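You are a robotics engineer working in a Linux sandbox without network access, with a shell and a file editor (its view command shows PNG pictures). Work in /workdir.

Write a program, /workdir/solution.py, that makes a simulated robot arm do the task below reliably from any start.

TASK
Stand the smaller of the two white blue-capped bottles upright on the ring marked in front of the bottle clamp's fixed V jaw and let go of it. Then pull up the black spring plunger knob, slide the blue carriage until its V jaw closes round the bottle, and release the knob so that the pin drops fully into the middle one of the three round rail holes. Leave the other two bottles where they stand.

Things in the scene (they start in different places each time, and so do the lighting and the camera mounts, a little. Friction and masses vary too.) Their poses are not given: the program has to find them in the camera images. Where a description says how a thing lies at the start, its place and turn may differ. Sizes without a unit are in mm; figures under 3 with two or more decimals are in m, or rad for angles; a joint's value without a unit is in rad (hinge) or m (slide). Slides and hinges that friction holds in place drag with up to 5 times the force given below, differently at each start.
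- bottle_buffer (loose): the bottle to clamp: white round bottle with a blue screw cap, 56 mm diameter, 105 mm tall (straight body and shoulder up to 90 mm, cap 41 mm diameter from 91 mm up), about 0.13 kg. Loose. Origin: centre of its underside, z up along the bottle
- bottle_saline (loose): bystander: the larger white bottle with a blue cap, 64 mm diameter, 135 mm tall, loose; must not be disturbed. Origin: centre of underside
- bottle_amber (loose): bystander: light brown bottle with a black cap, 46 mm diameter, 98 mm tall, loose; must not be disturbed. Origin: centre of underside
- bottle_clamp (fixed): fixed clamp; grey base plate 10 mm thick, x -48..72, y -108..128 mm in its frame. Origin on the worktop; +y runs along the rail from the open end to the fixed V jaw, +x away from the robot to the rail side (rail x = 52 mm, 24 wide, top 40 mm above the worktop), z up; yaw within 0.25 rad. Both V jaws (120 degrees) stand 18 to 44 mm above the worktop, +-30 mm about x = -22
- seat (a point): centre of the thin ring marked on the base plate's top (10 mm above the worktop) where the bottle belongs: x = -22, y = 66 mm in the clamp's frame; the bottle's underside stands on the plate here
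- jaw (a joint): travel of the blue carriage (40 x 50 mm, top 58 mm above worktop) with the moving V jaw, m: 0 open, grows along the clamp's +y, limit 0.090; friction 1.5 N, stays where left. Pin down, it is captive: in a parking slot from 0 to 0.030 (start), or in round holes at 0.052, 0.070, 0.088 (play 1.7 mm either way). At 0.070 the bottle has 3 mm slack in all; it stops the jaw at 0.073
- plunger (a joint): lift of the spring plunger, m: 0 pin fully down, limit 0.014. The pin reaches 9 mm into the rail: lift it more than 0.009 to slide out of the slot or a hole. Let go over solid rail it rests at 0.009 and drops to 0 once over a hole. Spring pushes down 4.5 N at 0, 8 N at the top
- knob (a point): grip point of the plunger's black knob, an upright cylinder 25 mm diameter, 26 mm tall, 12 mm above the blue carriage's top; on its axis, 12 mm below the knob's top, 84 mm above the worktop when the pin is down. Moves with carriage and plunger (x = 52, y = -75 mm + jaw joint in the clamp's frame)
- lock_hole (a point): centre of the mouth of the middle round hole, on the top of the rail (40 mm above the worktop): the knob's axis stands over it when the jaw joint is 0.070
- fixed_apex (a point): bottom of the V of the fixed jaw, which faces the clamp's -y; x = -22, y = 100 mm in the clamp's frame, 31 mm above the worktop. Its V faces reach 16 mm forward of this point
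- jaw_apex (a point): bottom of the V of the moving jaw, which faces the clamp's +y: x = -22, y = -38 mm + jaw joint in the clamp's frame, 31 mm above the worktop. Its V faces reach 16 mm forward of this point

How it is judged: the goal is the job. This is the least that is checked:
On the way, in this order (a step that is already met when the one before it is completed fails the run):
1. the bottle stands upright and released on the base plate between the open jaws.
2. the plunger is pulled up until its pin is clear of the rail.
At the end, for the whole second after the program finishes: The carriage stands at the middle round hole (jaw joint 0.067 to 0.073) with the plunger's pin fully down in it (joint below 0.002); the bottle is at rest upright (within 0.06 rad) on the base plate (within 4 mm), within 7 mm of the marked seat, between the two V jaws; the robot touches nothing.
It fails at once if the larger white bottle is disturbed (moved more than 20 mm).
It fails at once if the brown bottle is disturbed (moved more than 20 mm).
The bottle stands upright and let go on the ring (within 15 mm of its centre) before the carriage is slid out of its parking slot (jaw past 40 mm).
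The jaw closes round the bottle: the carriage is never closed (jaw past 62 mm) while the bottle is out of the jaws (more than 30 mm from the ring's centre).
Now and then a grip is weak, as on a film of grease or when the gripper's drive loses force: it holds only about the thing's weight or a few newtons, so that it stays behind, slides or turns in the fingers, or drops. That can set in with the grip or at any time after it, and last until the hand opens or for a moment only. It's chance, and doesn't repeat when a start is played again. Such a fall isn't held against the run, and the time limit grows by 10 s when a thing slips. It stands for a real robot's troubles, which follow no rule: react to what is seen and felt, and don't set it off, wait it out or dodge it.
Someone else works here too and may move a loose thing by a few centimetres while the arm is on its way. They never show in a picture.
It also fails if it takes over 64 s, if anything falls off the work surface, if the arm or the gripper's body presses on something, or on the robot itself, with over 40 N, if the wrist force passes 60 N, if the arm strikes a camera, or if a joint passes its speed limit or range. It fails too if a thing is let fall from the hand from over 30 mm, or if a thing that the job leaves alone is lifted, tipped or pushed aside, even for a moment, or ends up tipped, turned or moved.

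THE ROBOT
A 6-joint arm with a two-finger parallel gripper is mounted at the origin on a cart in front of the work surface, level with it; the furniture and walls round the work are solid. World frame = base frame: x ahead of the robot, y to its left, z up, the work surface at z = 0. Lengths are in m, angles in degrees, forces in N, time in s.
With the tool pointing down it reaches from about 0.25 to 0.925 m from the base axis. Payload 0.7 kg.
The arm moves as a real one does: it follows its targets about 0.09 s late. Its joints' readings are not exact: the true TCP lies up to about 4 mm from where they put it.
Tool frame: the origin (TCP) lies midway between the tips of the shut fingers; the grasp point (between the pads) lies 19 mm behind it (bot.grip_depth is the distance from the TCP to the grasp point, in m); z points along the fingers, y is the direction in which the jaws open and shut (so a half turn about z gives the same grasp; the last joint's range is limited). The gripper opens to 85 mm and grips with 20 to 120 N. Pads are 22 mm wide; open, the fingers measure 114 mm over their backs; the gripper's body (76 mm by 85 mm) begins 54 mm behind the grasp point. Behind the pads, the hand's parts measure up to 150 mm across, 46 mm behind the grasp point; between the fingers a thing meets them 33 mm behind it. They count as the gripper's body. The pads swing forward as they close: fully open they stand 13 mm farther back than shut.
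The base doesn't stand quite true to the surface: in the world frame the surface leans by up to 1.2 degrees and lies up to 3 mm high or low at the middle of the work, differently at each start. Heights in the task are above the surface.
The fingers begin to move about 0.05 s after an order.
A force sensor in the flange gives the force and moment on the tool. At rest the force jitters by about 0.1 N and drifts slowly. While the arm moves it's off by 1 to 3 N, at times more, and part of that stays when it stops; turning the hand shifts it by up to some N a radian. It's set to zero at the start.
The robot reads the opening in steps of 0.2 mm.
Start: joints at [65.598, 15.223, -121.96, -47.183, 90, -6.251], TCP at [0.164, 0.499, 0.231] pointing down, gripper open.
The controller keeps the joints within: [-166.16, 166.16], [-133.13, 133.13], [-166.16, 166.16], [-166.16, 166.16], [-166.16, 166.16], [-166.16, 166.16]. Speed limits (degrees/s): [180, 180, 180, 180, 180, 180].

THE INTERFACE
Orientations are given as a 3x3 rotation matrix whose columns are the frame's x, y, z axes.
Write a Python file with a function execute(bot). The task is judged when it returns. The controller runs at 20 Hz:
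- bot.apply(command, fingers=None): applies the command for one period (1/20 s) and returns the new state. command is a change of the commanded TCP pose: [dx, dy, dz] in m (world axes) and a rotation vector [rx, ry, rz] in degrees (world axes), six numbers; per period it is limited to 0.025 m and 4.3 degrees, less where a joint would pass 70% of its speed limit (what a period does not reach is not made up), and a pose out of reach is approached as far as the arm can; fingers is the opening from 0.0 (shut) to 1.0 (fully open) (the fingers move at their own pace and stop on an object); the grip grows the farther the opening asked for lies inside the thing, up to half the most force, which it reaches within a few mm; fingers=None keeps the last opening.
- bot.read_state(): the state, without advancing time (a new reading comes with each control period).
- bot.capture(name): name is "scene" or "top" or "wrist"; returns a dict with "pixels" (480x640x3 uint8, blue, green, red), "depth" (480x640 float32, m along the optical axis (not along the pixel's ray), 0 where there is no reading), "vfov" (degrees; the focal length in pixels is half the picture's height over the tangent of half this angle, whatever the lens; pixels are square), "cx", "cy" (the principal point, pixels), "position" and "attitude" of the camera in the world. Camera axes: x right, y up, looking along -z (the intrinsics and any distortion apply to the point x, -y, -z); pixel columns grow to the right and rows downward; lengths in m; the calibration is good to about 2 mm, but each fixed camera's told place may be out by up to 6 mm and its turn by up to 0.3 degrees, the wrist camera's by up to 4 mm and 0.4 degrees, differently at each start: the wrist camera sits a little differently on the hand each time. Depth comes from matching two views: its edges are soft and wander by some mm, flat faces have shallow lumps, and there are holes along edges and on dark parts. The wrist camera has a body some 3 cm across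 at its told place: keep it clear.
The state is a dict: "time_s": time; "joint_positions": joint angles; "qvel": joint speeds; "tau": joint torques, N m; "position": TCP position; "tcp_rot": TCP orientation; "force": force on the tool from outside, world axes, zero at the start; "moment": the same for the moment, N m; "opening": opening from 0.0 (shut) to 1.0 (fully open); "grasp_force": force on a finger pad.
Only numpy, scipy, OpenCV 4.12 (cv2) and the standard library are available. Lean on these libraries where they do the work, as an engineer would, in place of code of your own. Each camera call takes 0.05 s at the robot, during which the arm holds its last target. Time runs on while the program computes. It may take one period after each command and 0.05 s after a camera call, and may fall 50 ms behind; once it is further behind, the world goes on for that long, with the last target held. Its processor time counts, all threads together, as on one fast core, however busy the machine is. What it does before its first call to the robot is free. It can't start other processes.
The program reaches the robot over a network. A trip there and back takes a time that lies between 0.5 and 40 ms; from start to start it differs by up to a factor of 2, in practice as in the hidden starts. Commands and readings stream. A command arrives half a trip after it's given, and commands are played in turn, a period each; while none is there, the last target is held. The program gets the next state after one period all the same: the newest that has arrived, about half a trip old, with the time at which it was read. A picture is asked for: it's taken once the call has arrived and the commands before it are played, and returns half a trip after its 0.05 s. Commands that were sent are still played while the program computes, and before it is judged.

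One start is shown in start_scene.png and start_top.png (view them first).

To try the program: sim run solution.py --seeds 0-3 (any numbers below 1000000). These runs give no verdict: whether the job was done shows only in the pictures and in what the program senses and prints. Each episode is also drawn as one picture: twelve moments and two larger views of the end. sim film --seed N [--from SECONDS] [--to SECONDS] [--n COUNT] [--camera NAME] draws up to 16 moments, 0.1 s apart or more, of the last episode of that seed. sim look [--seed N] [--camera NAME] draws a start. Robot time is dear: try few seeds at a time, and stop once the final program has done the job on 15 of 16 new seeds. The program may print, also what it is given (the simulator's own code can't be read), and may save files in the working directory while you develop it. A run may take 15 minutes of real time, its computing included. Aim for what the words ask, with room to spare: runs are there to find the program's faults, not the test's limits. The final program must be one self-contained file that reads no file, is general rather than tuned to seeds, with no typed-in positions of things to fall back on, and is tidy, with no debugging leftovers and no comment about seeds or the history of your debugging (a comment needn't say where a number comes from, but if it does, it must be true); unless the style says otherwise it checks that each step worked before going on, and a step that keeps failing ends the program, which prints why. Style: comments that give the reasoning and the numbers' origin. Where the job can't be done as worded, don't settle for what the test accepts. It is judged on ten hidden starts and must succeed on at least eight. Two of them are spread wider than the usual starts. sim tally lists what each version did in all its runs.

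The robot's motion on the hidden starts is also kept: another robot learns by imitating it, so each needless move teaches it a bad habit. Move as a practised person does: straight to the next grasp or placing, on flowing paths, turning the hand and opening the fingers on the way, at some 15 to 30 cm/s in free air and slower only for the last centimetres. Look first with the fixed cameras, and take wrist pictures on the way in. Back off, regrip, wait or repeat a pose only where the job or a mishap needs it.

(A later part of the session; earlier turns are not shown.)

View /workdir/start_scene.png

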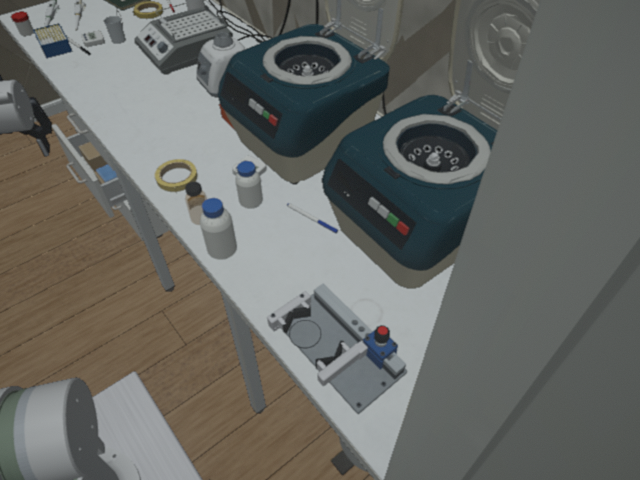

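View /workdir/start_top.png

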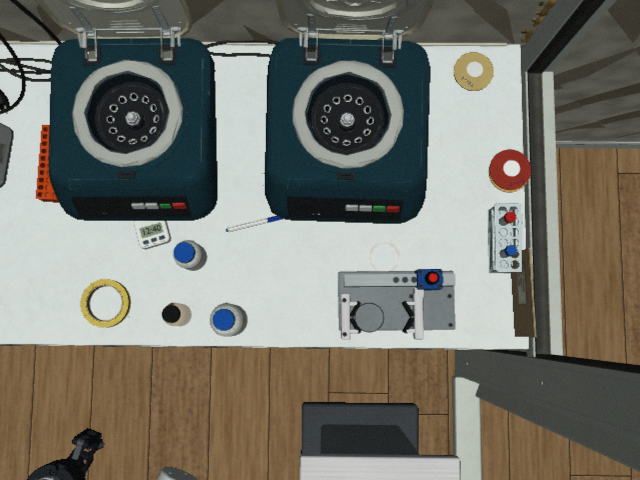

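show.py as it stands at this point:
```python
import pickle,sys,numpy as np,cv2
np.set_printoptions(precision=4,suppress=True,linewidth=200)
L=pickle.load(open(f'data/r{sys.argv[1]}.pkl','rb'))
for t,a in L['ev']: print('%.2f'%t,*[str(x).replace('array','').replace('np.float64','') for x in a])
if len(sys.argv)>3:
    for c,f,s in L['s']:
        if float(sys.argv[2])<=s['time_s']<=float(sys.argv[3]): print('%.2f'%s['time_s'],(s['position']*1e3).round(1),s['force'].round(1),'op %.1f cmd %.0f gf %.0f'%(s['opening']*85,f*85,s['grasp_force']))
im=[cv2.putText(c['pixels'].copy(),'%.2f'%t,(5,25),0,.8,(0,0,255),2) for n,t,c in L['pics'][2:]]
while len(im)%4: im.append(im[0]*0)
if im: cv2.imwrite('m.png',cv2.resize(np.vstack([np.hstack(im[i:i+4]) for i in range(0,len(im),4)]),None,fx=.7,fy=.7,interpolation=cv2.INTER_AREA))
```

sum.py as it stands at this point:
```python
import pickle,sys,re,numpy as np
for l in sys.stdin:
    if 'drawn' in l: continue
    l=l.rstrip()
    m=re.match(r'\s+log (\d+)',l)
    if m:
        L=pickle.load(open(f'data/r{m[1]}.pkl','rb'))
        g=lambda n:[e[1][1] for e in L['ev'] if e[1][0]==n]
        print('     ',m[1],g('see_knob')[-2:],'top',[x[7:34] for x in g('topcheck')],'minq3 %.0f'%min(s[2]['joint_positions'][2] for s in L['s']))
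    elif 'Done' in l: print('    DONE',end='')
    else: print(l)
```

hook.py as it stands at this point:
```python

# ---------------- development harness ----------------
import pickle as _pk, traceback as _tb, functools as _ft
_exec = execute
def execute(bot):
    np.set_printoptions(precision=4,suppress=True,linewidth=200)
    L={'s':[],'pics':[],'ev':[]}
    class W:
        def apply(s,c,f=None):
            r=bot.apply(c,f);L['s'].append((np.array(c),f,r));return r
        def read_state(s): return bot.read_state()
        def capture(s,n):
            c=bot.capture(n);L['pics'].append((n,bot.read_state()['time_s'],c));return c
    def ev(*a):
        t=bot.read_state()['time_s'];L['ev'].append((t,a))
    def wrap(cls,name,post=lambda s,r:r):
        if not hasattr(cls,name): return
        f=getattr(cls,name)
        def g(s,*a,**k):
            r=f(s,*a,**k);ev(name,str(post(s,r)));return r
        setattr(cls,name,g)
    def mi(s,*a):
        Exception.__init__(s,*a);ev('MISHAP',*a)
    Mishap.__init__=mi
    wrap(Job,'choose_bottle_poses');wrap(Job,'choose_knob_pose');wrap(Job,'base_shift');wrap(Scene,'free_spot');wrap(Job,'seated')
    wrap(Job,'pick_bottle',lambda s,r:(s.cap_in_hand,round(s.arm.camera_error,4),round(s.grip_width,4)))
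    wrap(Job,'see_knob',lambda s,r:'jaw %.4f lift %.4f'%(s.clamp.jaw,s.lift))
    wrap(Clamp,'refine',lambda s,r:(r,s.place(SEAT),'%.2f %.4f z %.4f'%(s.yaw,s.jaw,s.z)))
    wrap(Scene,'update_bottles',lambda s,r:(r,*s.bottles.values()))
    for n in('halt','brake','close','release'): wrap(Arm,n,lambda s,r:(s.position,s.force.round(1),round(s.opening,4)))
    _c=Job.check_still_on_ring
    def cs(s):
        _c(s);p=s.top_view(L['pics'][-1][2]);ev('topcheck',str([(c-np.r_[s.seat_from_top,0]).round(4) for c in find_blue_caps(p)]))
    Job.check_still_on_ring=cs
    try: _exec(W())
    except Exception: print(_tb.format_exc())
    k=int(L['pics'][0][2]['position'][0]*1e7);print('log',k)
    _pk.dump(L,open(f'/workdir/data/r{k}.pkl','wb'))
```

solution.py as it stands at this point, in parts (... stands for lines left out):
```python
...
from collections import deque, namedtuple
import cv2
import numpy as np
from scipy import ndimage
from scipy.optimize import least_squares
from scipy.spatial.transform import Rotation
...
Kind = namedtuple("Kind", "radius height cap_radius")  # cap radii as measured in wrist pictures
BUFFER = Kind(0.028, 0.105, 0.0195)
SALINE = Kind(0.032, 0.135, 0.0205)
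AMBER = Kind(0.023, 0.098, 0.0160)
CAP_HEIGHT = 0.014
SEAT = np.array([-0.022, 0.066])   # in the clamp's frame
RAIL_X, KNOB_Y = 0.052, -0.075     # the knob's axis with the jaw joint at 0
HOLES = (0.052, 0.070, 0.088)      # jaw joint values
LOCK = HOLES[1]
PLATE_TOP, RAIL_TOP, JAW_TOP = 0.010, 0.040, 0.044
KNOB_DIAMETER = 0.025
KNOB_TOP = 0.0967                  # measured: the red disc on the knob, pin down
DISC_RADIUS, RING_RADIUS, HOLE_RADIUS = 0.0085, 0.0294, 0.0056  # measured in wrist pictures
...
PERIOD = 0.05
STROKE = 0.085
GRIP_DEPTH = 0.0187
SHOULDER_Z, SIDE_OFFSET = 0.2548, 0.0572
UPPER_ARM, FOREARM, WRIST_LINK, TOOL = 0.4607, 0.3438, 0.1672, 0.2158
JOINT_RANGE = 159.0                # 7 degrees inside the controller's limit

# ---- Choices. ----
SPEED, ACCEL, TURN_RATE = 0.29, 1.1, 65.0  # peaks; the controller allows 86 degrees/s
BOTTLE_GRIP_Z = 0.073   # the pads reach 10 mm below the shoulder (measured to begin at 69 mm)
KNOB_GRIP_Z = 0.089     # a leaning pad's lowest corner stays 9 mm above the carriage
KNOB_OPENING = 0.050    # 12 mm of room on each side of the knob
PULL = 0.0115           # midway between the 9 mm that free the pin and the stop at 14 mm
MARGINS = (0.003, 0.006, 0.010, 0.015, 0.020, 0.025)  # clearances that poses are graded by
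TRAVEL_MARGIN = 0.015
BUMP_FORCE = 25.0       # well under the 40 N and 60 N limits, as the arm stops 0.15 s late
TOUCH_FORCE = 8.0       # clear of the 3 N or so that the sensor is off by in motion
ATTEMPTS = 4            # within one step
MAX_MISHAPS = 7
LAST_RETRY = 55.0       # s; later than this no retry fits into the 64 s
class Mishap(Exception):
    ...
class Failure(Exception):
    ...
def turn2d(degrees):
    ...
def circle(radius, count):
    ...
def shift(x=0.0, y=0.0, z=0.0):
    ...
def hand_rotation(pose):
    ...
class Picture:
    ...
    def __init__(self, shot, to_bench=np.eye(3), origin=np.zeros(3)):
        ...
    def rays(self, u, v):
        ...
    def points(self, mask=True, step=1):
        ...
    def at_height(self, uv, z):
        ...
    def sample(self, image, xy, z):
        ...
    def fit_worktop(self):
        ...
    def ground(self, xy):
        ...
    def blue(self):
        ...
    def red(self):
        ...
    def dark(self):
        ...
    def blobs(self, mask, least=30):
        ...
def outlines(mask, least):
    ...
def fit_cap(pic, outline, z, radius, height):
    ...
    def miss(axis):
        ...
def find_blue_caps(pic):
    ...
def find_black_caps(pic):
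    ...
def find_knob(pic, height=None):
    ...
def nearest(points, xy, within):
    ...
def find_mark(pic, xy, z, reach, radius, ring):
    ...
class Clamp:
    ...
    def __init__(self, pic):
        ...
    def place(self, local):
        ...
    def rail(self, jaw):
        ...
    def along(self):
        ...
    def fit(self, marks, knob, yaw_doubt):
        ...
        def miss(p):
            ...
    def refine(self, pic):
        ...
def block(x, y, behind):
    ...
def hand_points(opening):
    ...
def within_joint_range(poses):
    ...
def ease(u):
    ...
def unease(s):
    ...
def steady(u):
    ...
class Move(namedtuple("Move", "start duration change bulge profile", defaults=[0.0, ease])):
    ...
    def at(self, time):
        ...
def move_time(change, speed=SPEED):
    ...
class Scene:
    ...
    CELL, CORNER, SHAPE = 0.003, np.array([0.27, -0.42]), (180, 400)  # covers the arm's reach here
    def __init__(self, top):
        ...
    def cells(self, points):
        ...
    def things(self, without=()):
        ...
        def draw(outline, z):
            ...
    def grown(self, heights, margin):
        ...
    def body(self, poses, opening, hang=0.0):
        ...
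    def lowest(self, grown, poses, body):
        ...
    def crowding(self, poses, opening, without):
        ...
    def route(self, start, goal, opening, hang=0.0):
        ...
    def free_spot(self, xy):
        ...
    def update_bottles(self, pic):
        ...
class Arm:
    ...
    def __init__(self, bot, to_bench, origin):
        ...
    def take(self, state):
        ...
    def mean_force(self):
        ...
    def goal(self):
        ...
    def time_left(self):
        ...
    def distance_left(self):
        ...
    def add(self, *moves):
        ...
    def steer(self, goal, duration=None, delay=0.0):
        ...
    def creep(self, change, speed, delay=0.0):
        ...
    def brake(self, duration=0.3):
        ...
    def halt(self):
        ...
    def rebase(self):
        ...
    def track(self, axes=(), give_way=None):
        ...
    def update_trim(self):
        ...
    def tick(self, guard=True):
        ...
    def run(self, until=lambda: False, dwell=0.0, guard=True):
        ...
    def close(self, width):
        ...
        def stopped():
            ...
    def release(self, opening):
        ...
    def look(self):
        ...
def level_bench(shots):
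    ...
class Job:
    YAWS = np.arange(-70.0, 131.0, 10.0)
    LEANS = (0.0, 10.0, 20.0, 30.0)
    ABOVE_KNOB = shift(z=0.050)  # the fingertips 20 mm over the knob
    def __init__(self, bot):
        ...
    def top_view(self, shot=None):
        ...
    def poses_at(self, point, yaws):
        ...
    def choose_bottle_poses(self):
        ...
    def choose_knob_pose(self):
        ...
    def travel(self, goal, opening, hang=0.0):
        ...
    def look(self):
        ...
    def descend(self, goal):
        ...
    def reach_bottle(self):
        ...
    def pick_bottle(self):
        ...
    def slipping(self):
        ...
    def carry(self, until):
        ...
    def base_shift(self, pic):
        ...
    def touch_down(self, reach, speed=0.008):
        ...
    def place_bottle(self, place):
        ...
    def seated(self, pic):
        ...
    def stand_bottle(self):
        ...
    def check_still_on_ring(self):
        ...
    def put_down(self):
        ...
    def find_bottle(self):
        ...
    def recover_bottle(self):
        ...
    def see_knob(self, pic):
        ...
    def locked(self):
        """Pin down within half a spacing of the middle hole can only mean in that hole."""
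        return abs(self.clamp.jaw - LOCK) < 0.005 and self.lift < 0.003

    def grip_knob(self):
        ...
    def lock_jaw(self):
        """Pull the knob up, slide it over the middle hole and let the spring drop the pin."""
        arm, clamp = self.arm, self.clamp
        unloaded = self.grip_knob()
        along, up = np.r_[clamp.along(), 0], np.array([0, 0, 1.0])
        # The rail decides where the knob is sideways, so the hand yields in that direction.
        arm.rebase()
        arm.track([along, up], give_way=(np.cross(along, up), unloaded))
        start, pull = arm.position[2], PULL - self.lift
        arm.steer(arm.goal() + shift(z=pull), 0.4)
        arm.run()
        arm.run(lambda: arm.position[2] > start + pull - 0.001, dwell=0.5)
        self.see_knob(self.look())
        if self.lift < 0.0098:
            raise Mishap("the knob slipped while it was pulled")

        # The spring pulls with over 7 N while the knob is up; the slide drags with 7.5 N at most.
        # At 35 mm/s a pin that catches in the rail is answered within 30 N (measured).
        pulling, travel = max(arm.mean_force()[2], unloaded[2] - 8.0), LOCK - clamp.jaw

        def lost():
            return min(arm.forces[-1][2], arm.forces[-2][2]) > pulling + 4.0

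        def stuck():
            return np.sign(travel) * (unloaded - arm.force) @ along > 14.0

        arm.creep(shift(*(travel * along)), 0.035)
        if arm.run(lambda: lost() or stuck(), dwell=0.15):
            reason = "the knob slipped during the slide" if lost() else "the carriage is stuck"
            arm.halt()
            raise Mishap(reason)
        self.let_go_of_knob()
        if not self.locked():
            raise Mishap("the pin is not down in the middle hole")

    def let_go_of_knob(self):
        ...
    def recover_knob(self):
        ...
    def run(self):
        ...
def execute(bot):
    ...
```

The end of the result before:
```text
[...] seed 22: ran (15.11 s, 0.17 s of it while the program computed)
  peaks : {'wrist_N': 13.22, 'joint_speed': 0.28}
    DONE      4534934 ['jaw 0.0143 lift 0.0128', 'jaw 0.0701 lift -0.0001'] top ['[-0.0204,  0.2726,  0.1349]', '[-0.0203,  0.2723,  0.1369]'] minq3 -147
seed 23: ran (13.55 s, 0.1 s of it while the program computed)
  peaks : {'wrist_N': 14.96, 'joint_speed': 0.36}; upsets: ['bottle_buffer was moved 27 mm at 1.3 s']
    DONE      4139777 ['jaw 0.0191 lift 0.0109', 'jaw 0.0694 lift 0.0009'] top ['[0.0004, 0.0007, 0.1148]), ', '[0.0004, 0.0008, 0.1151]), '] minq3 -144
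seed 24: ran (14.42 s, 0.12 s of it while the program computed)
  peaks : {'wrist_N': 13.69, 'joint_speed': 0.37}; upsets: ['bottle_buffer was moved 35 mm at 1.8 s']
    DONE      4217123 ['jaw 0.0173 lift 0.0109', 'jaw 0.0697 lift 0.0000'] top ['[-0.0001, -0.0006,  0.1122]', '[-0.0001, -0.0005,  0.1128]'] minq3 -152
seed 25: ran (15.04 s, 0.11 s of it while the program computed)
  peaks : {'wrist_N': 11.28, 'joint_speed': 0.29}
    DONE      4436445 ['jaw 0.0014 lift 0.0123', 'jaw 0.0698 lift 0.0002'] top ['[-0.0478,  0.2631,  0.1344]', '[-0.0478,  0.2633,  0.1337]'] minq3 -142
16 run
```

```bash
cd /workdir; python3 show.py 4146473 9.8 13.4 | cut -c1-150| awk '!/ op /||$1<10.9||$1>12.2'
```

View /workdir/m.png

```text
0.28 choose_bottle_poses (([  0.5295,   0.3653,   0.0723, -30.    ,  20.    ]), ([  0.452,   0.032,   0.083, -30.   ,  20.   ]))
2.20 update_bottles (True, ([0.5292, 0.3634, 0.1048]), ([0.4314, 0.2692, 0.1355]), ([0.5625, 0.2913, 0.0977]))
2.63 update_bottles (True, ([0.5274, 0.3656, 0.1051]), ([0.433 , 0.268 , 0.1356]), ([0.5632, 0.2923, 0.0979]))
3.73 close (([0.5284, 0.3653, 0.0733]), ([-0.2, -2.6,  1. ]), 0.0519)
3.82 update_bottles (True, ([0.531 , 0.3682, 0.105 ]), ([0.433 , 0.268 , 0.1356]), ([0.563 , 0.2926, 0.0979]))
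3.82 pick_bottle (([ 0.0117,  0.    , -0.0296]), (-0.0038), 0.0519)
6.04 refine (True, ([0.4457, 0.0268]), '-12.80 0.0177 z 0.0021')
6.04 base_shift [-0.0002  0.0001  0.    ]
7.44 halt (([0.4454, 0.0275, 0.0854]), ([-1.6, -3. ,  6.1]), 0.0519)
7.59 release (([0.4448, 0.0276, 0.0845]), ([ 0.4, -3.4,  1.6]), 0.0613)
7.59 choose_knob_pose [  0.4905  -0.1098   0.0911 -12.8007   0.    ]
7.83 seated True
8.95 refine (True, ([0.4477, 0.0246]), '-12.38 0.0175 z 0.0022')
8.95 see_knob jaw 0.0175 lift -0.0004
9.78 topcheck [([-0.0196,  0.2336,  0.1347]), ([-0.0044, -0.0039,  0.1148])]
10.03 close (([ 0.4949, -0.1115,  0.0913]), ([-2.4, -0.3, 11. ]), 0.0228)
11.02 see_knob jaw 0.0184 lift 0.0102
12.82 release (([ 0.5084, -0.0617,  0.1059]), ([ 1.3, -3.8,  0.2]), 0.0322)
12.99 see_knob jaw 0.0726 lift -0.0003
13.68 topcheck [([-0.0199,  0.2337,  0.1339]), ([-0.0043, -0.004 ,  0.1165])]
9.83 [ 494.7 -112.3   67.3] [ 0.3 -3.1  0.9] op 35.5 cmd 12 gf 0
9.88 [ 494.5 -112.5   67.2] [ 0.8 -2.9  0.8] op 28.2 cmd 12 gf 0
9.93 [ 494.6 -112.7   67.5] [-5.3 -0.1 11.8] op 22.8 cmd 12 gf 62
9.98 [ 494.5 -112.7   67.5] [-2.4 -0.2 11.1] op 22.8 cmd 12 gf 62
10.03 [ 494.5 -112.8   67.5] [-2.5 -0.5 11. ] op 22.8 cmd 12 gf 62
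10.08 [ 494.5 -112.7   67.5] [-2.7 -0.2 11.2] op 22.8 cmd 12 gf 62
10.13 [ 494.5 -112.7   67.5] [-2.4 -0.3 11. ] op 22.8 cmd 12 gf 62
10.18 [ 494.5 -112.7   67.5] [-2.1 -0.4  9.8] op 22.8 cmd 12 gf 62
10.23 [ 494.3 -112.7   67.7] [ 5.8 -3.6 -4.1] op 22.8 cmd 12 gf 60
10.28 [ 494.1 -112.7   68.7] [11.5 -4.3 -5.4] op 22.8 cmd 12 gf 60
10.33 [ 494.  -112.7   70.7] [14.5 -4.9 -6.8] op 22.8 cmd 12 gf 60
10.38 [ 494.  -112.7   73. ] [14.2 -3.9 -6.4] op 22.8 cmd 12 gf 60
10.43 [ 494.  -112.7   75.1] [14.1 -4.1 -7.4] op 22.8 cmd 12 gf 60
10.48 [ 494.  -112.8   76.7] [13.1 -4.3 -7.4] op 22.8 cmd 12 gf 60
10.53 [ 494.  -112.8   77.6] [11.5 -4.3 -7.7] op 22.8 cmd 12 gf 60
10.58 [ 494.1 -112.8   77.9] [11.8 -4.1 -7.8] op 22.8 cmd 12 gf 60
10.63 [ 494.1 -112.8   77.9] [10.9 -3.7 -7.2] op 22.8 cmd 12 gf 60
10.68 [ 494.1 -112.8   77.8] [10.4 -3.9 -7.8] op 22.8 cmd 12 gf 60
10.73 [ 494.1 -112.8   77.8] [10.3 -3.4 -8.1] op 22.8 cmd 12 gf 60
10.78 [ 494.1 -112.8   77.9] [ 9.4 -3.4 -8.2] op 22.8 cmd 12 gf 60
10.83 [ 494.1 -112.8   77.9] [ 8.6 -3.4 -8.3] op 22.8 cmd 12 gf 60
10.88 [ 494.1 -112.8   78. ] [ 8.2 -3.3 -8.1] op 22.8 cmd 12 gf 60
12.22 [502.9 -75.9  81.5] [-5.7 -4.1 -7. ] op 22.8 cmd 12 gf 60
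12.27 [503.3 -74.3  81.6] [-5.  -3.5 -8.8] op 22.8 cmd 12 gf 60
12.32 [503.6 -72.7  81.7] [-5.9 -3.5 -7.5] op 22.8 cmd 12 gf 60
12.37 [504.  -71.   81.8] [-5.1 -2.9 -7.9] op 22.8 cmd 12 gf 60
12.42 [504.4 -69.4  82. ] [-5.1 -3.8 -7.7] op 22.8 cmd 12 gf 60
12.47 [504.8 -67.7  82.1] [-4.8 -4.1 -8.4] op 22.8 cmd 12 gf 60
12.52 [505.2 -66.   82.2] [-5.1 -4.3 -8.8] op 22.8 cmd 12 gf 60
12.57 [505.5 -64.5  82.3] [-4.5 -3.8 -7.6] op 22.8 cmd 12 gf 60
12.62 [505.8 -63.4  82.3] [-5.7 -3.2 -7.6] op 22.8 cmd 12 gf 60
12.67 [505.9 -63.   82.1] [-5.8 -3.1 -7.9] op 22.8 cmd 12 gf 60
12.72 [505.9 -62.9  81.8] [-6.3 -3.5 -8. ] op 22.8 cmd 50 gf 60
12.77 [506.  -63.   81.6] [-4.  -3.7 -6.7] op 25.1 cmd 50 gf 2
12.82 [508.1 -63.3  83.1] [ 1.3 -3.8  0.2] op 32.2 cmd 50 gf 0
12.87 [508.8 -63.3  83.6] [ 0.8 -2.9  0.9] op 39.7 cmd 50 gf 0
12.92 [508.8 -63.3  83.6] [ 0.6 -3.3  1.1] op 47.0 cmd 50 gf 0
13.04 [508.8 -63.2  83.6] [ 0.4 -3.2  0.9] op 50.0 cmd 50 gf 0
13.09 [508.8 -63.2  83.6] [ 0.5 -3.1  1. ] op 50.0 cmd 50 gf 0
13.14 [508.4 -63.1  83.4] [ 1.  -2.9  0.4] op 50.0 cmd 50 gf 0
13.19 [506.8 -62.7  83.8] [ 0.7 -4.   0.4] op 50.0 cmd 50 gf 0
13.24 [505.2 -62.3  86.9] [ 1.4 -3.7 -0.5] op 50.0 cmd 50 gf 0
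13.29 [504.1 -62.   92.2] [ 1.2 -2.8 -0.7] op 50.0 cmd 50 gf 0
13.34 [503.9 -62.   98.8] [ 0.8 -4.5  0. ] op 50.0 cmd 50 gf 0
13.39 [504.1 -62.  105.9] [-0.1 -2.2 -1. ] op 50.0 cmd 50 gf 0
```

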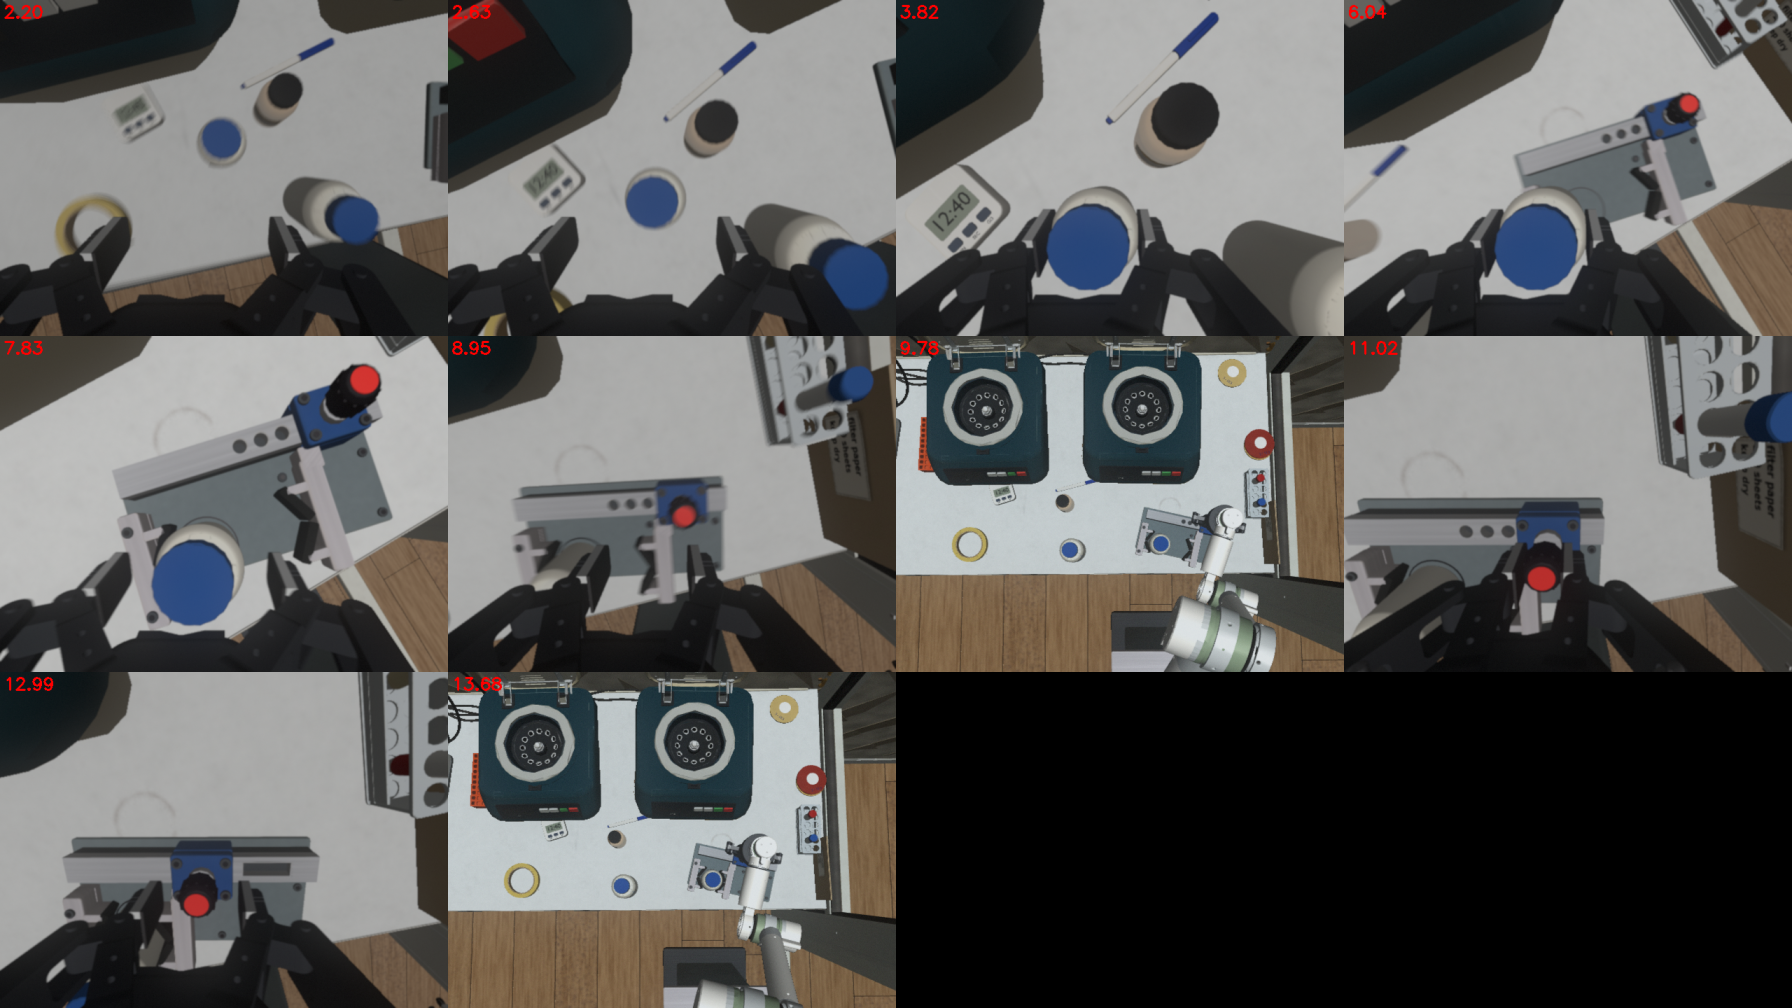

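```bash
cd /workdir; python3 - <<'E'
s=open('solution.py').read()
def rep(a,b):
    global s
    assert s.count(a)==1,a
    s=s.replace(a,b)
rep("PULL = 0.0115           # midway between","PULL = 0.012            # between")
rep("start + pull - 0.001,","start + pull - 0.0015,")
rep("self.lift < 0.0098","self.lift < 0.0093")
rep("- LOCK) < 0.005","- LOCK) < 0.008")
open('solution.py','w').write(s)
h=open('hook.py').read()
h=h.replace("            r=bot.apply(c,f);","""            for (nth,t0,dur,w) in INJ:
                cl=[e[0] for e in L['ev'] if e[1][0]=='close']
                if len(cl)>nth and 0<=bot.read_state()['time_s']-cl[nth]-t0<dur: f=max(f,w/85)
            r=bot.apply(c,f);""")
open('hook.py','w').write(h)
E
cat > go.sh <<'E'
(cat solution.py; echo "INJ=[$2]"; cat hook.py) > dev.py; sim run dev.py --seeds $1 | grep -v "^  printed" | sed 's/(forces smoothed.*limit)//'
E
bash go.sh 10 "(0,0.1,0.5,58),(2,0.2,0.3,28)" | python3 sum.py
bash go.sh 11 "(0,0.8,0.15,57),(2,0.9,0.2,28)" | python3 sum.py
bash go.sh 12 "(0,0.8,0.4,60),(2,1.3,0.3,28)" | python3 sum.py
bash go.sh 17 "(1,1.3,0.3,28)" | python3 sum.py
bash go.sh 19 "(0,0.8,0.1,56.5)" | python3 sum.py
```

```text
seed 10: ran (17.89 s, 0.22 s of it while the program computed)
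  peaks : {'wrist_N': 20.98, 'joint_speed': 0.2}
    3.2 s: the bottle slipped in the fingers
    11.7 s: the knob slipped while it was pulled
    DONE      4476811 ['jaw 0.0158 lift 0.0104', 'jaw 0.0697 lift -0.0000'] top ['[-0.0017,  0.001 ,  0.1158]', '[-0.0016,  0.0008,  0.1148]', '[-0.0016,  0.0009,  0.1158]'] minq3 -142
1 run
seed 11: ran (19.64 s, 0.17 s of it while the program computed)
  peaks : {'wrist_N': 24.54, 'joint_speed': 0.29}
    4.7 s: the bottle slipped in the fingers
    14.2 s: the carriage is stuck
    DONE      4060205 ['jaw 0.0318 lift 0.0113', 'jaw 0.0699 lift 0.0005'] top ['[-0.0648,  0.3455,  0.1347]', '[-0.0649,  0.3453,  0.1359]', '[-0.0648,  0.3452,  0.1363]'] minq3 -139
1 run
seed 12: ran (9.18 s, 0.11 s of it while the program computed)
  peaks : {'wrist_N': 7.5, 'joint_speed': 0.23}
    4.4 s: the bottle slipped in the fingers
    Stopped: the bottle is not standing anywhere in view.
      4024281 [] top [] minq3 -132
1 run
seed 17: ran (17.37 s, 0.12 s of it while the program computed)
  peaks : {'wrist_N': 14.48, 'joint_speed': 0.32}
    4.1 s: the bottle slipped in the fingers
    DONE      4303875 ['jaw 0.0079 lift 0.0126', 'jaw 0.0703 lift -0.0005'] top ['[-0.0026, -0.0008,  0.112 ]', '[-0.0026, -0.0008,  0.1155]'] minq3 -141
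1 run
seed 19: ran (10.06 s, 0.12 s of it while the program computed)
  peaks : {'wrist_N': 7.27, 'joint_speed': 0.24}
    4.4 s: the bottle slipped in the fingers
    Stopped: the bottle is not standing anywhere in view.
      4048734 [] top [] minq3 -124
1 run
```

```bash
cd /workdir; python3 show.py 4303875 3.3 5.2 | cut -c1-150 | grep -v update; python3 show.py 4048734 4.0 4.9 | cut -c1-150; python3 show.py 4060205 13.4 14.4 | cut -c1-150;  python3 -c "
import cv2,numpy as np,glob,os
f=lambda s:max(glob.glob(f'pics/film_*_{s}.png'),key=os.path.getmtime)
cv2.imwrite('m2.png',np.vstack([cv2.imread(f(s))[675:] for s in(12,19)]))"; sim film --seed 19 --from 4.0 --to 5.1 --n 12 --camera top; sim tally | tail -30
```

View /workdir/m2.png

```text
0.28 choose_bottle_poses (([  0.4523,   0.3749,   0.071 , -40.    ,  10.    ]), ([  0.4835,   0.0656,   0.083 , -20.    ,  10.    ]))
3.92 close (([0.4582, 0.3699, 0.0796]), ([ 2.8, -3.3,  7.6]), 0.0521)
4.01 pick_bottle (([ 0.0059,  0.    , -0.0304]), (-0.0014), 0.0521)
4.06 brake (([0.458 , 0.3698, 0.0794]), ([ 4. , -3.2, -0.2]), 0.054)
4.06 MISHAP the bottle slipped in the fingers
4.46 release (([0.4575, 0.3694, 0.0818]), ([ 3. , -2.7,  0.9]), 0.0608)
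4.75 choose_bottle_poses (([  0.4575,   0.3689,   0.0786, -40.    ,  10.    ]), ([  0.4835,   0.0656,   0.089 , -20.    ,  10.    ]))
6.39 close (([0.4586, 0.3699, 0.081 ]), ([ 1.2, -1.9,  7.7]), 0.0517)
6.49 pick_bottle (([ 0.0059,  0.    , -0.029 ]), (-0.0014), 0.0517)
8.38 refine (True, ([0.4891, 0.0627]), '-3.52 0.0076 z 0.0070')
8.38 base_shift [ 0.0003  0.0001 -0.0001]
9.88 halt (([0.4877, 0.0632, 0.0915]), ([ 1.5, -3. ,  7.4]), 0.0517)
10.03 release (([0.4872, 0.0632, 0.0906]), ([ 1.5, -2. ,  1.3]), 0.0587)
10.03 choose_knob_pose [ 0.5548 -0.075   0.096  -3.5186 30.    ]
10.28 seated True
11.43 refine (True, ([0.489 , 0.0631]), '-3.46 0.0078 z 0.0076')
11.43 see_knob jaw 0.0078 lift -0.0005
12.22 topcheck [([-0.0026, -0.0008,  0.112 ]), ([0.0531, 0.2578, 0.1338])]
12.47 close (([ 0.555 , -0.0739,  0.0967]), ([-5.5, -1.3,  5.3]), 0.0225)
13.07 see_knob jaw 0.0079 lift 0.0126
15.17 release (([ 0.5586, -0.0113,  0.1081]), ([ 2.9, -1.6,  1.5]), 0.0298)
15.36 see_knob jaw 0.0703 lift -0.0005
16.05 topcheck [([-0.0026, -0.0008,  0.1155]), ([0.0531, 0.2578, 0.133 ])]
3.32 [461.6 368.   84.7] [ 3.1 -2.7  1.2] op 85.0 cmd 85 gf 0
3.37 [461.5 367.9  77.3] [ 2.  -3.2  0.1] op 85.0 cmd 85 gf 0
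3.42 [461.3 367.8  70.9] [ 2.9 -3.5  0.6] op 85.0 cmd 85 gf 0
3.47 [460.9 367.5  66.2] [ 2.7 -2.3 -1. ] op 85.0 cmd 85 gf 0
3.52 [460.4 367.1  63.5] [ 3.8 -2.2  0.4] op 85.0 cmd 28 gf 0
3.57 [460.1 366.9  62.7] [ 3.5 -3.   0.2] op 84.6 cmd 28 gf 0
3.62 [460.1 366.9  62.9] [ 3.3 -2.7  1.6] op 78.5 cmd 28 gf 0
3.67 [460.  366.8  62.8] [ 3.5 -2.6  1.3] op 71.6 cmd 28 gf 0
3.72 [459.8 366.6  62.7] [ 3.5 -2.3  0.9] op 64.8 cmd 28 gf 0
3.77 [459.6 366.5  62.6] [ 3.2 -3.3  1.6] op 57.5 cmd 28 gf 0
3.82 [460.3 366.7  63.3] [ 2.  -4.1 16.3] op 52.4 cmd 28 gf 61
3.87 [460.3 366.8  63.4] [ 2.9 -3.3  8. ] op 52.1 cmd 28 gf 61
3.92 [460.3 366.8  63.4] [ 2.7 -3.4  7.6] op 52.1 cmd 28 gf 61
4.06 [460.1 366.7  63.2] [ 4.  -3.2 -0.2] op 54.0 cmd 28 gf 15
4.11 [460.  366.6  63.1] [ 4.  -2.1  0.7] op 54.0 cmd 28 gf 5
4.16 [459.9 366.5  63. ] [ 4.4 -2.   0.8] op 54.0 cmd 28 gf 5
4.21 [459.5 366.2  63.1] [ 3.9 -2.3  0.1] op 54.0 cmd 28 gf 6
4.36 [459.4 366.2  65. ] [ 3.8 -2.3  0.6] op 54.0 cmd 85 gf 7
4.41 [459.5 366.2  65.3] [ 3.4 -2.8  1.5] op 54.5 cmd 85 gf 1
4.46 [459.5 366.2  65.6] [ 3.  -2.7  0.8] op 60.8 cmd 85 gf 0
4.51 [459.6 366.3  65.8] [ 2.9 -2.8  0.8] op 67.9 cmd 85 gf 0
4.56 [459.5 366.3  65.9] [ 3.1 -2.5  1. ] op 74.7 cmd 85 gf 0
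4.61 [459.4 366.1  65.8] [ 2.8 -2.7  0.9] op 81.3 cmd 85 gf 0
4.66 [459.2 366.1  65.8] [ 2.7 -2.8  0.6] op 84.8 cmd 85 gf 0
4.80 [459.2 366.1  65.9] [ 2.6 -3.2  0.7] op 85.0 cmd 85 gf 0
4.85 [459.1 366.1  65.9] [ 3.1 -2.9  0.5] op 85.0 cmd 85 gf 0
4.90 [458.9 366.   66.4] [ 3.9 -2.2  0.2] op 85.0 cmd 85 gf 0
4.95 [458.5 365.7  68.2] [ 3.2 -1.2 -0.1] op 85.0 cmd 85 gf 0
5.00 [458.2 365.4  72.1] [ 2.6 -1.4 -0.2] op 85.0 cmd 85 gf 0
5.05 [457.8 365.1  77.8] [ 4.2 -2.8 -0.1] op 85.0 cmd 85 gf 0
5.10 [457.3 364.8  84.8] [ 3.  -2.2  0.9] op 85.0 cmd 85 gf 0
5.15 [456.6 364.3  92.3] [ 1.8 -3.   0.8] op 85.0 cmd 85 gf 0
5.20 [456.1 363.9 100. ] [ 2.1 -3.7 -0. ] op 85.0 cmd 85 gf 0
0.27 choose_bottle_poses (([  0.4895,   0.4206,   0.0702, -20.    ,   0.    ]), ([  0.4519,   0.1076,   0.083 , -20.    ,   0.    ]))
1.95 update_bottles (True, ([0.4838, 0.4151, 0.1042]), ([0.4515, 0.2851, 0.1343]), ([0.4152, 0.4548, 0.0969]))
2.33 update_bottles (True, ([0.4829, 0.4148, 0.1042]), ([0.4518, 0.2852, 0.1343]), ([0.4166, 0.4548, 0.0969]))
3.43 close (([0.4837, 0.4158, 0.0729]), ([-0.5, -1.5,  5.7]), 0.0529)
3.52 update_bottles (True, ([0.4846, 0.4177, 0.1044]), ([0.4518, 0.2852, 0.1343]), ([0.4166, 0.4548, 0.0969]))
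3.52 pick_bottle (([ 0.0003,  0.    , -0.0315]), (-0.0022), 0.0529)
4.42 brake (([0.5233, 0.3161, 0.154 ]), ([0.9, 0.7, 0.8]), 0.0564)
4.42 MISHAP the bottle slipped in the fingers
4.80 release (([0.5298, 0.2629, 0.1546]), ([ 0.4, -0.8, -0.4]), 0.0364)
5.23 update_bottles (False, ([0.4846, 0.4177, 0.1044]), ([0.4481, 0.2817, 0.1289]), ([0.4166, 0.4548, 0.0969]))
6.22 update_bottles (False, ([0.4846, 0.4177, 0.1044]), ([0.451 , 0.2806, 0.1339]), ([0.4166, 0.4548, 0.0969]))
6.31 update_bottles (False, ([0.4846, 0.4177, 0.1044]), ([0.451 , 0.2806, 0.1339]), ([0.4203, 0.4578, 0.0988]))
8.74 update_bottles (False, ([0.4846, 0.4177, 0.1044]), ([0.4551, 0.2864, 0.1367]), ([0.4203, 0.458 , 0.0983]))
4.02 [490.8 397.7 103.9] [-0.3  1.5 -1.4] op 52.9 cmd 28 gf 63
4.07 [495.  390.7 113.2] [ 0.4 -0.5 -3.1] op 52.9 cmd 28 gf 63
4.12 [499.4 382.4 121.5] [ 1.   0.2 -3.2] op 52.9 cmd 28 gf 63
4.17 [503.9 373.  128.4] [ 1.5  1.1 -2.5] op 52.9 cmd 28 gf 63
4.22 [508.4 362.8 133.8] [ 0.9  1.1 -1.5] op 52.9 cmd 28 gf 63
4.27 [512.7 351.9 137.2] [-0.5 -0.9 -1.5] op 52.9 cmd 28 gf 63
4.32 [516.1 339.9 138. ] [ 0.1 -0.3  0.1] op 52.9 cmd 56 gf 63
4.37 [518.8 327.3 137.3] [ 1.5 -1.4 -0.9] op 54.3 cmd 56 gf 18
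4.42 [521.6 314.6 136.9] [0.9 0.7 0.8] op 56.4 cmd 28 gf 0
4.47 [523.9 301.6 136.7] [0.3 2.2 0.3] op 55.2 cmd 28 gf 0
4.52 [525.4 288.4 136.5] [ 0.5 -0.5  0. ] op 48.2 cmd 28 gf 0
4.57 [526.5 275.9 136.3] [ 0.5 -1.   0.9] op 40.9 cmd 28 gf 0
4.70 [528.  261.3 136.7] [ 1.  -1.7 -0.7] op 28.0 cmd 85 gf 0
4.75 [528.1 261.4 136.9] [ 0.3 -0.9 -0.1] op 29.4 cmd 85 gf 0
4.80 [528.2 261.5 136.9] [ 0.4 -0.8 -0.4] op 36.4 cmd 85 gf 0
4.85 [528.2 261.5 137. ] [ 0.1 -0.7 -0.6] op 43.7 cmd 85 gf 0
4.90 [528.2 261.5 137. ] [ 0.3 -0.8 -0.4] op 51.0 cmd 85 gf 0
0.28 choose_bottle_poses (([  0.4779,   0.257 ,   0.0724, -30.    ,   0.    ]), ([  0.4774,   0.0126,   0.083 , -30.    ,   0.    ]))
2.17 update_bottles (True, ([0.481 , 0.2575, 0.0988]), ([0.4154, 0.3582, 0.1286]), ([0.559 , 0.3511, 0.0905]))
2.62 update_bottles (True, ([0.4805, 0.2592, 0.0991]), ([0.4154, 0.3582, 0.1286]), ([0.559 , 0.3511, 0.0905]))
3.72 close (([0.4817, 0.26  , 0.0681]), ([-2.2,  2.1,  4.9]), 0.0524)
3.81 update_bottles (True, ([0.4809, 0.2598, 0.0997]), ([0.4154, 0.3582, 0.1286]), ([0.559 , 0.3511, 0.0905]))
3.81 pick_bottle (([-0.0004,  0.    , -0.0316]), (0.0004), 0.0524)
4.71 brake (([0.4778, 0.1308, 0.1321]), ([-2.8,  2.5,  0.1]), 0.0568)
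4.71 MISHAP the bottle slipped in the fingers
4.96 free_spot [0.486 0.108]
4.96 refine (True, ([0.4804, 0.0141]), '-12.92 0.0052 z -0.0060')
5.01 brake (([0.4773, 0.0714, 0.1325]), ([-2.1,  1.9,  0.4]), 0.0287)
5.36 release (([0.4773, 0.0714, 0.1364]), ([-1.7,  2.4, -0.2]), 0.035)
5.80 update_bottles (True, ([0.4738, 0.1292, 0.0991]), ([0.4154, 0.3582, 0.1286]), ([0.559 , 0.3511, 0.0905]))
5.80 choose_bottle_poses (([  0.4738,   0.1292,   0.0671, -30.    ,   0.    ]), ([  0.4804,   0.0141,   0.0764, -30.    ,   0.    ]))
6.34 update_bottles (True, ([0.4732, 0.1307, 0.0991]), ([0.4154, 0.3582, 0.1286]), ([0.559 , 0.3511, 0.0905]))
7.44 close (([0.4742, 0.1317, 0.0677]), ([-1.1,  2.4,  2.6]), 0.0526)
7.53 update_bottles (True, ([0.4762, 0.1305, 0.0998]), ([0.4154, 0.3582, 0.1286]), ([0.559 , 0.3511, 0.0905]))
7.53 pick_bottle (([ 0.0025,  0.    , -0.0321]), (0.0004), 0.0526)
8.63 refine (True, ([0.4803, 0.0143]), '-12.88 0.0052 z -0.0061')
8.63 base_shift [ 0.0002 -0.0001 -0.    ]
9.88 halt (([0.4773, 0.016 , 0.0776]), ([-5.4,  1.9, 11.3]), 0.0526)
10.03 release (([0.4769, 0.0161, 0.0771]), ([-2.7,  3.1,  0.6]), 0.0597)
10.03 choose_knob_pose [  0.5222  -0.1346   0.0829 -12.878   10.    ]
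10.28 seated True
11.43 refine (True, ([0.4807, 0.0142]), '-13.06 0.0049 z -0.0070')
11.43 see_knob jaw 0.0049 lift 0.0005
12.27 topcheck [([-0.0648,  0.3455,  0.1347]), ([-0.002 , -0.0019,  0.1163])]
12.52 close (([ 0.523 , -0.134 ,  0.0838]), ([-4.2,  6.6,  7.4]), 0.023)
13.16 see_knob jaw 0.0060 lift 0.0111
14.21 halt (([ 0.529 , -0.106 ,  0.0949]), ([ -6.1, -21.7,  -5.7]), 0.0221)
14.21 MISHAP the carriage is stuck
14.36 release (([ 0.5286, -0.1084,  0.0956]), ([-3.1,  2.1, -0.7]), 0.0294)
14.56 see_knob jaw 0.0336 lift 0.0005
14.65 refine (True, ([0.4804, 0.0163]), '-13.20 0.0318 z -0.0067')
14.65 see_knob jaw 0.0318 lift 0.0006
15.14 topcheck [([-0.0649,  0.3453,  0.1359]), ([-0.002 , -0.0019,  0.116 ])]
15.39 close (([ 0.5271, -0.1065,  0.0827]), ([-7.3,  2.4,  7.4]), 0.023)
15.98 see_knob jaw 0.0318 lift 0.0113
17.38 release (([ 0.5359, -0.0688,  0.094 ]), ([-3.2,  1.1, -0.9]), 0.0301)
17.57 see_knob jaw 0.0699 lift 0.0005
18.27 topcheck [([-0.0648,  0.3452,  0.1363]), ([-0.0012, -0.0006,  0.1179])]
13.41 [ 525.4 -133.9   78.4] [ 6.4 -3.9 -8.3] op 23.0 cmd 12 gf 61
13.46 [ 525.5 -133.3   78.3] [ 4.4 -5.3 -8.1] op 23.0 cmd 12 gf 61
13.51 [ 525.9 -131.8   78.3] [ 3.  -6.6 -7.3] op 23.0 cmd 28 gf 61
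13.56 [ 526.3 -129.9   78.2] [ 2.9 -6.4 -8. ] op 23.5 cmd 28 gf 42
13.61 [ 526.7 -127.7   78.3] [-5.4 -5.3 -0.2] op 27.7 cmd 28 gf 3
13.66 [ 527.2 -125.3   78.3] [-1.4 -5.4 -4. ] op 28.0 cmd 28 gf 3
13.71 [ 527.7 -122.8   78.4] [-0.6 -5.3 -5.7] op 28.0 cmd 12 gf 3
13.76 [ 528.2 -120.5   78.4] [-1.5 -6.7 -4.6] op 27.5 cmd 12 gf 4
13.81 [ 528.8 -118.3   78.8] [-7.3 -4.1  3.8] op 22.1 cmd 12 gf 63
13.86 [ 529.3 -115.8   78.8] [-1.3 -3.9 -4.1] op 22.1 cmd 12 gf 62
13.91 [ 529.7 -113.7   78.8] [ 0.1 -4.6 -5. ] op 22.1 cmd 12 gf 62
13.96 [ 530.2 -111.6   78.8] [-0.8 -4.3 -5.2] op 22.1 cmd 12 gf 62
14.01 [ 530.7 -109.7   78.8] [-1.1 -3.9 -4.4] op 22.1 cmd 12 gf 62
14.06 [ 531.1 -107.8   78.8] [-1.7 -4.3 -4.4] op 22.1 cmd 12 gf 62
14.11 [ 531.3 -106.8   78.8] [ -2.7 -10.8  -5.4] op 22.1 cmd 12 gf 62
14.16 [ 531.4 -106.5   78.8] [ -4.6 -17.3  -5.8] op 22.1 cmd 12 gf 62
14.21 [ 531.5 -106.3   78.8] [ -6.1 -21.7  -5.6] op 22.1 cmd 12 gf 62
14.26 [ 531.5 -106.3   78.8] [ -5.3 -20.9  -5.6] op 22.1 cmd 50 gf 62
14.31 [ 531.4 -106.9   78.9] [-0.9  0.1 -8.1] op 22.8 cmd 50 gf 48
14.36 [ 531.3 -108.6   79.6] [-3.1  2.1 -0.8] op 29.4 cmd 50 gf 0
picture: /workdir/pics/part_0_19.png
versions 1-2: 14 runs
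version 3, dev.py: 1 runs, on seeds 4; peak wrist force 9 N, highest fall 0 mm, largest shift of a thing to be left alone 0 mm
version 4, dev.py: 1 runs, on seeds 4; peak wrist force 19 N, highest fall 0 mm, largest shift of a thing to be left alone 0 mm
version 5, dev.py: 1 runs, on seeds 4; peak wrist force 34 N, highest fall 0 mm, largest shift of a thing to be left alone 0 mm
version 6, exp_a.py: 1 runs, on seeds 4; peak wrist force 30 N, highest fall 0 mm, largest shift of a thing to be left alone 0 mm
version 7, exp_b.py: 1 runs, on seeds 4; peak wrist force 27 N, highest fall 0 mm, largest shift of a thing to be left alone 0 mm
version 8, dev.py: 9 runs, on seeds 0-3,5-9; peak wrist force 20 N, highest fall 0 mm, largest shift of a thing to be left alone 0 mm
version 9, dev.py: 16 runs, on seeds 10-25; peak wrist force 17 N, highest fall 0 mm, largest shift of a thing to be left alone 0 mm
version 10, dev.py: 1 runs, on seeds 10; peak wrist force 21 N, highest fall 0 mm, largest shift of a thing to be left alone 0 mm
version 11, dev.py: 1 runs, on seeds 11; peak wrist force 24 N, highest fall 40 mm, largest shift of a thing to be left alone 0 mm
version 12, dev.py: 1 runs, on seeds 12; peak wrist force 8 N, highest fall 72 mm, largest shift of a thing to be left alone 2 mm
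version 13, dev.py: 1 runs, on seeds 17; peak wrist force 14 N, highest fall 0 mm, largest shift of a thing to be left alone 0 mm
version 14, dev.py: 1 runs, on seeds 19; peak wrist force 7 N, highest fall 64 mm, largest shift of a thing to be left alone 0 mm
The program as it stands hasn't run.
```

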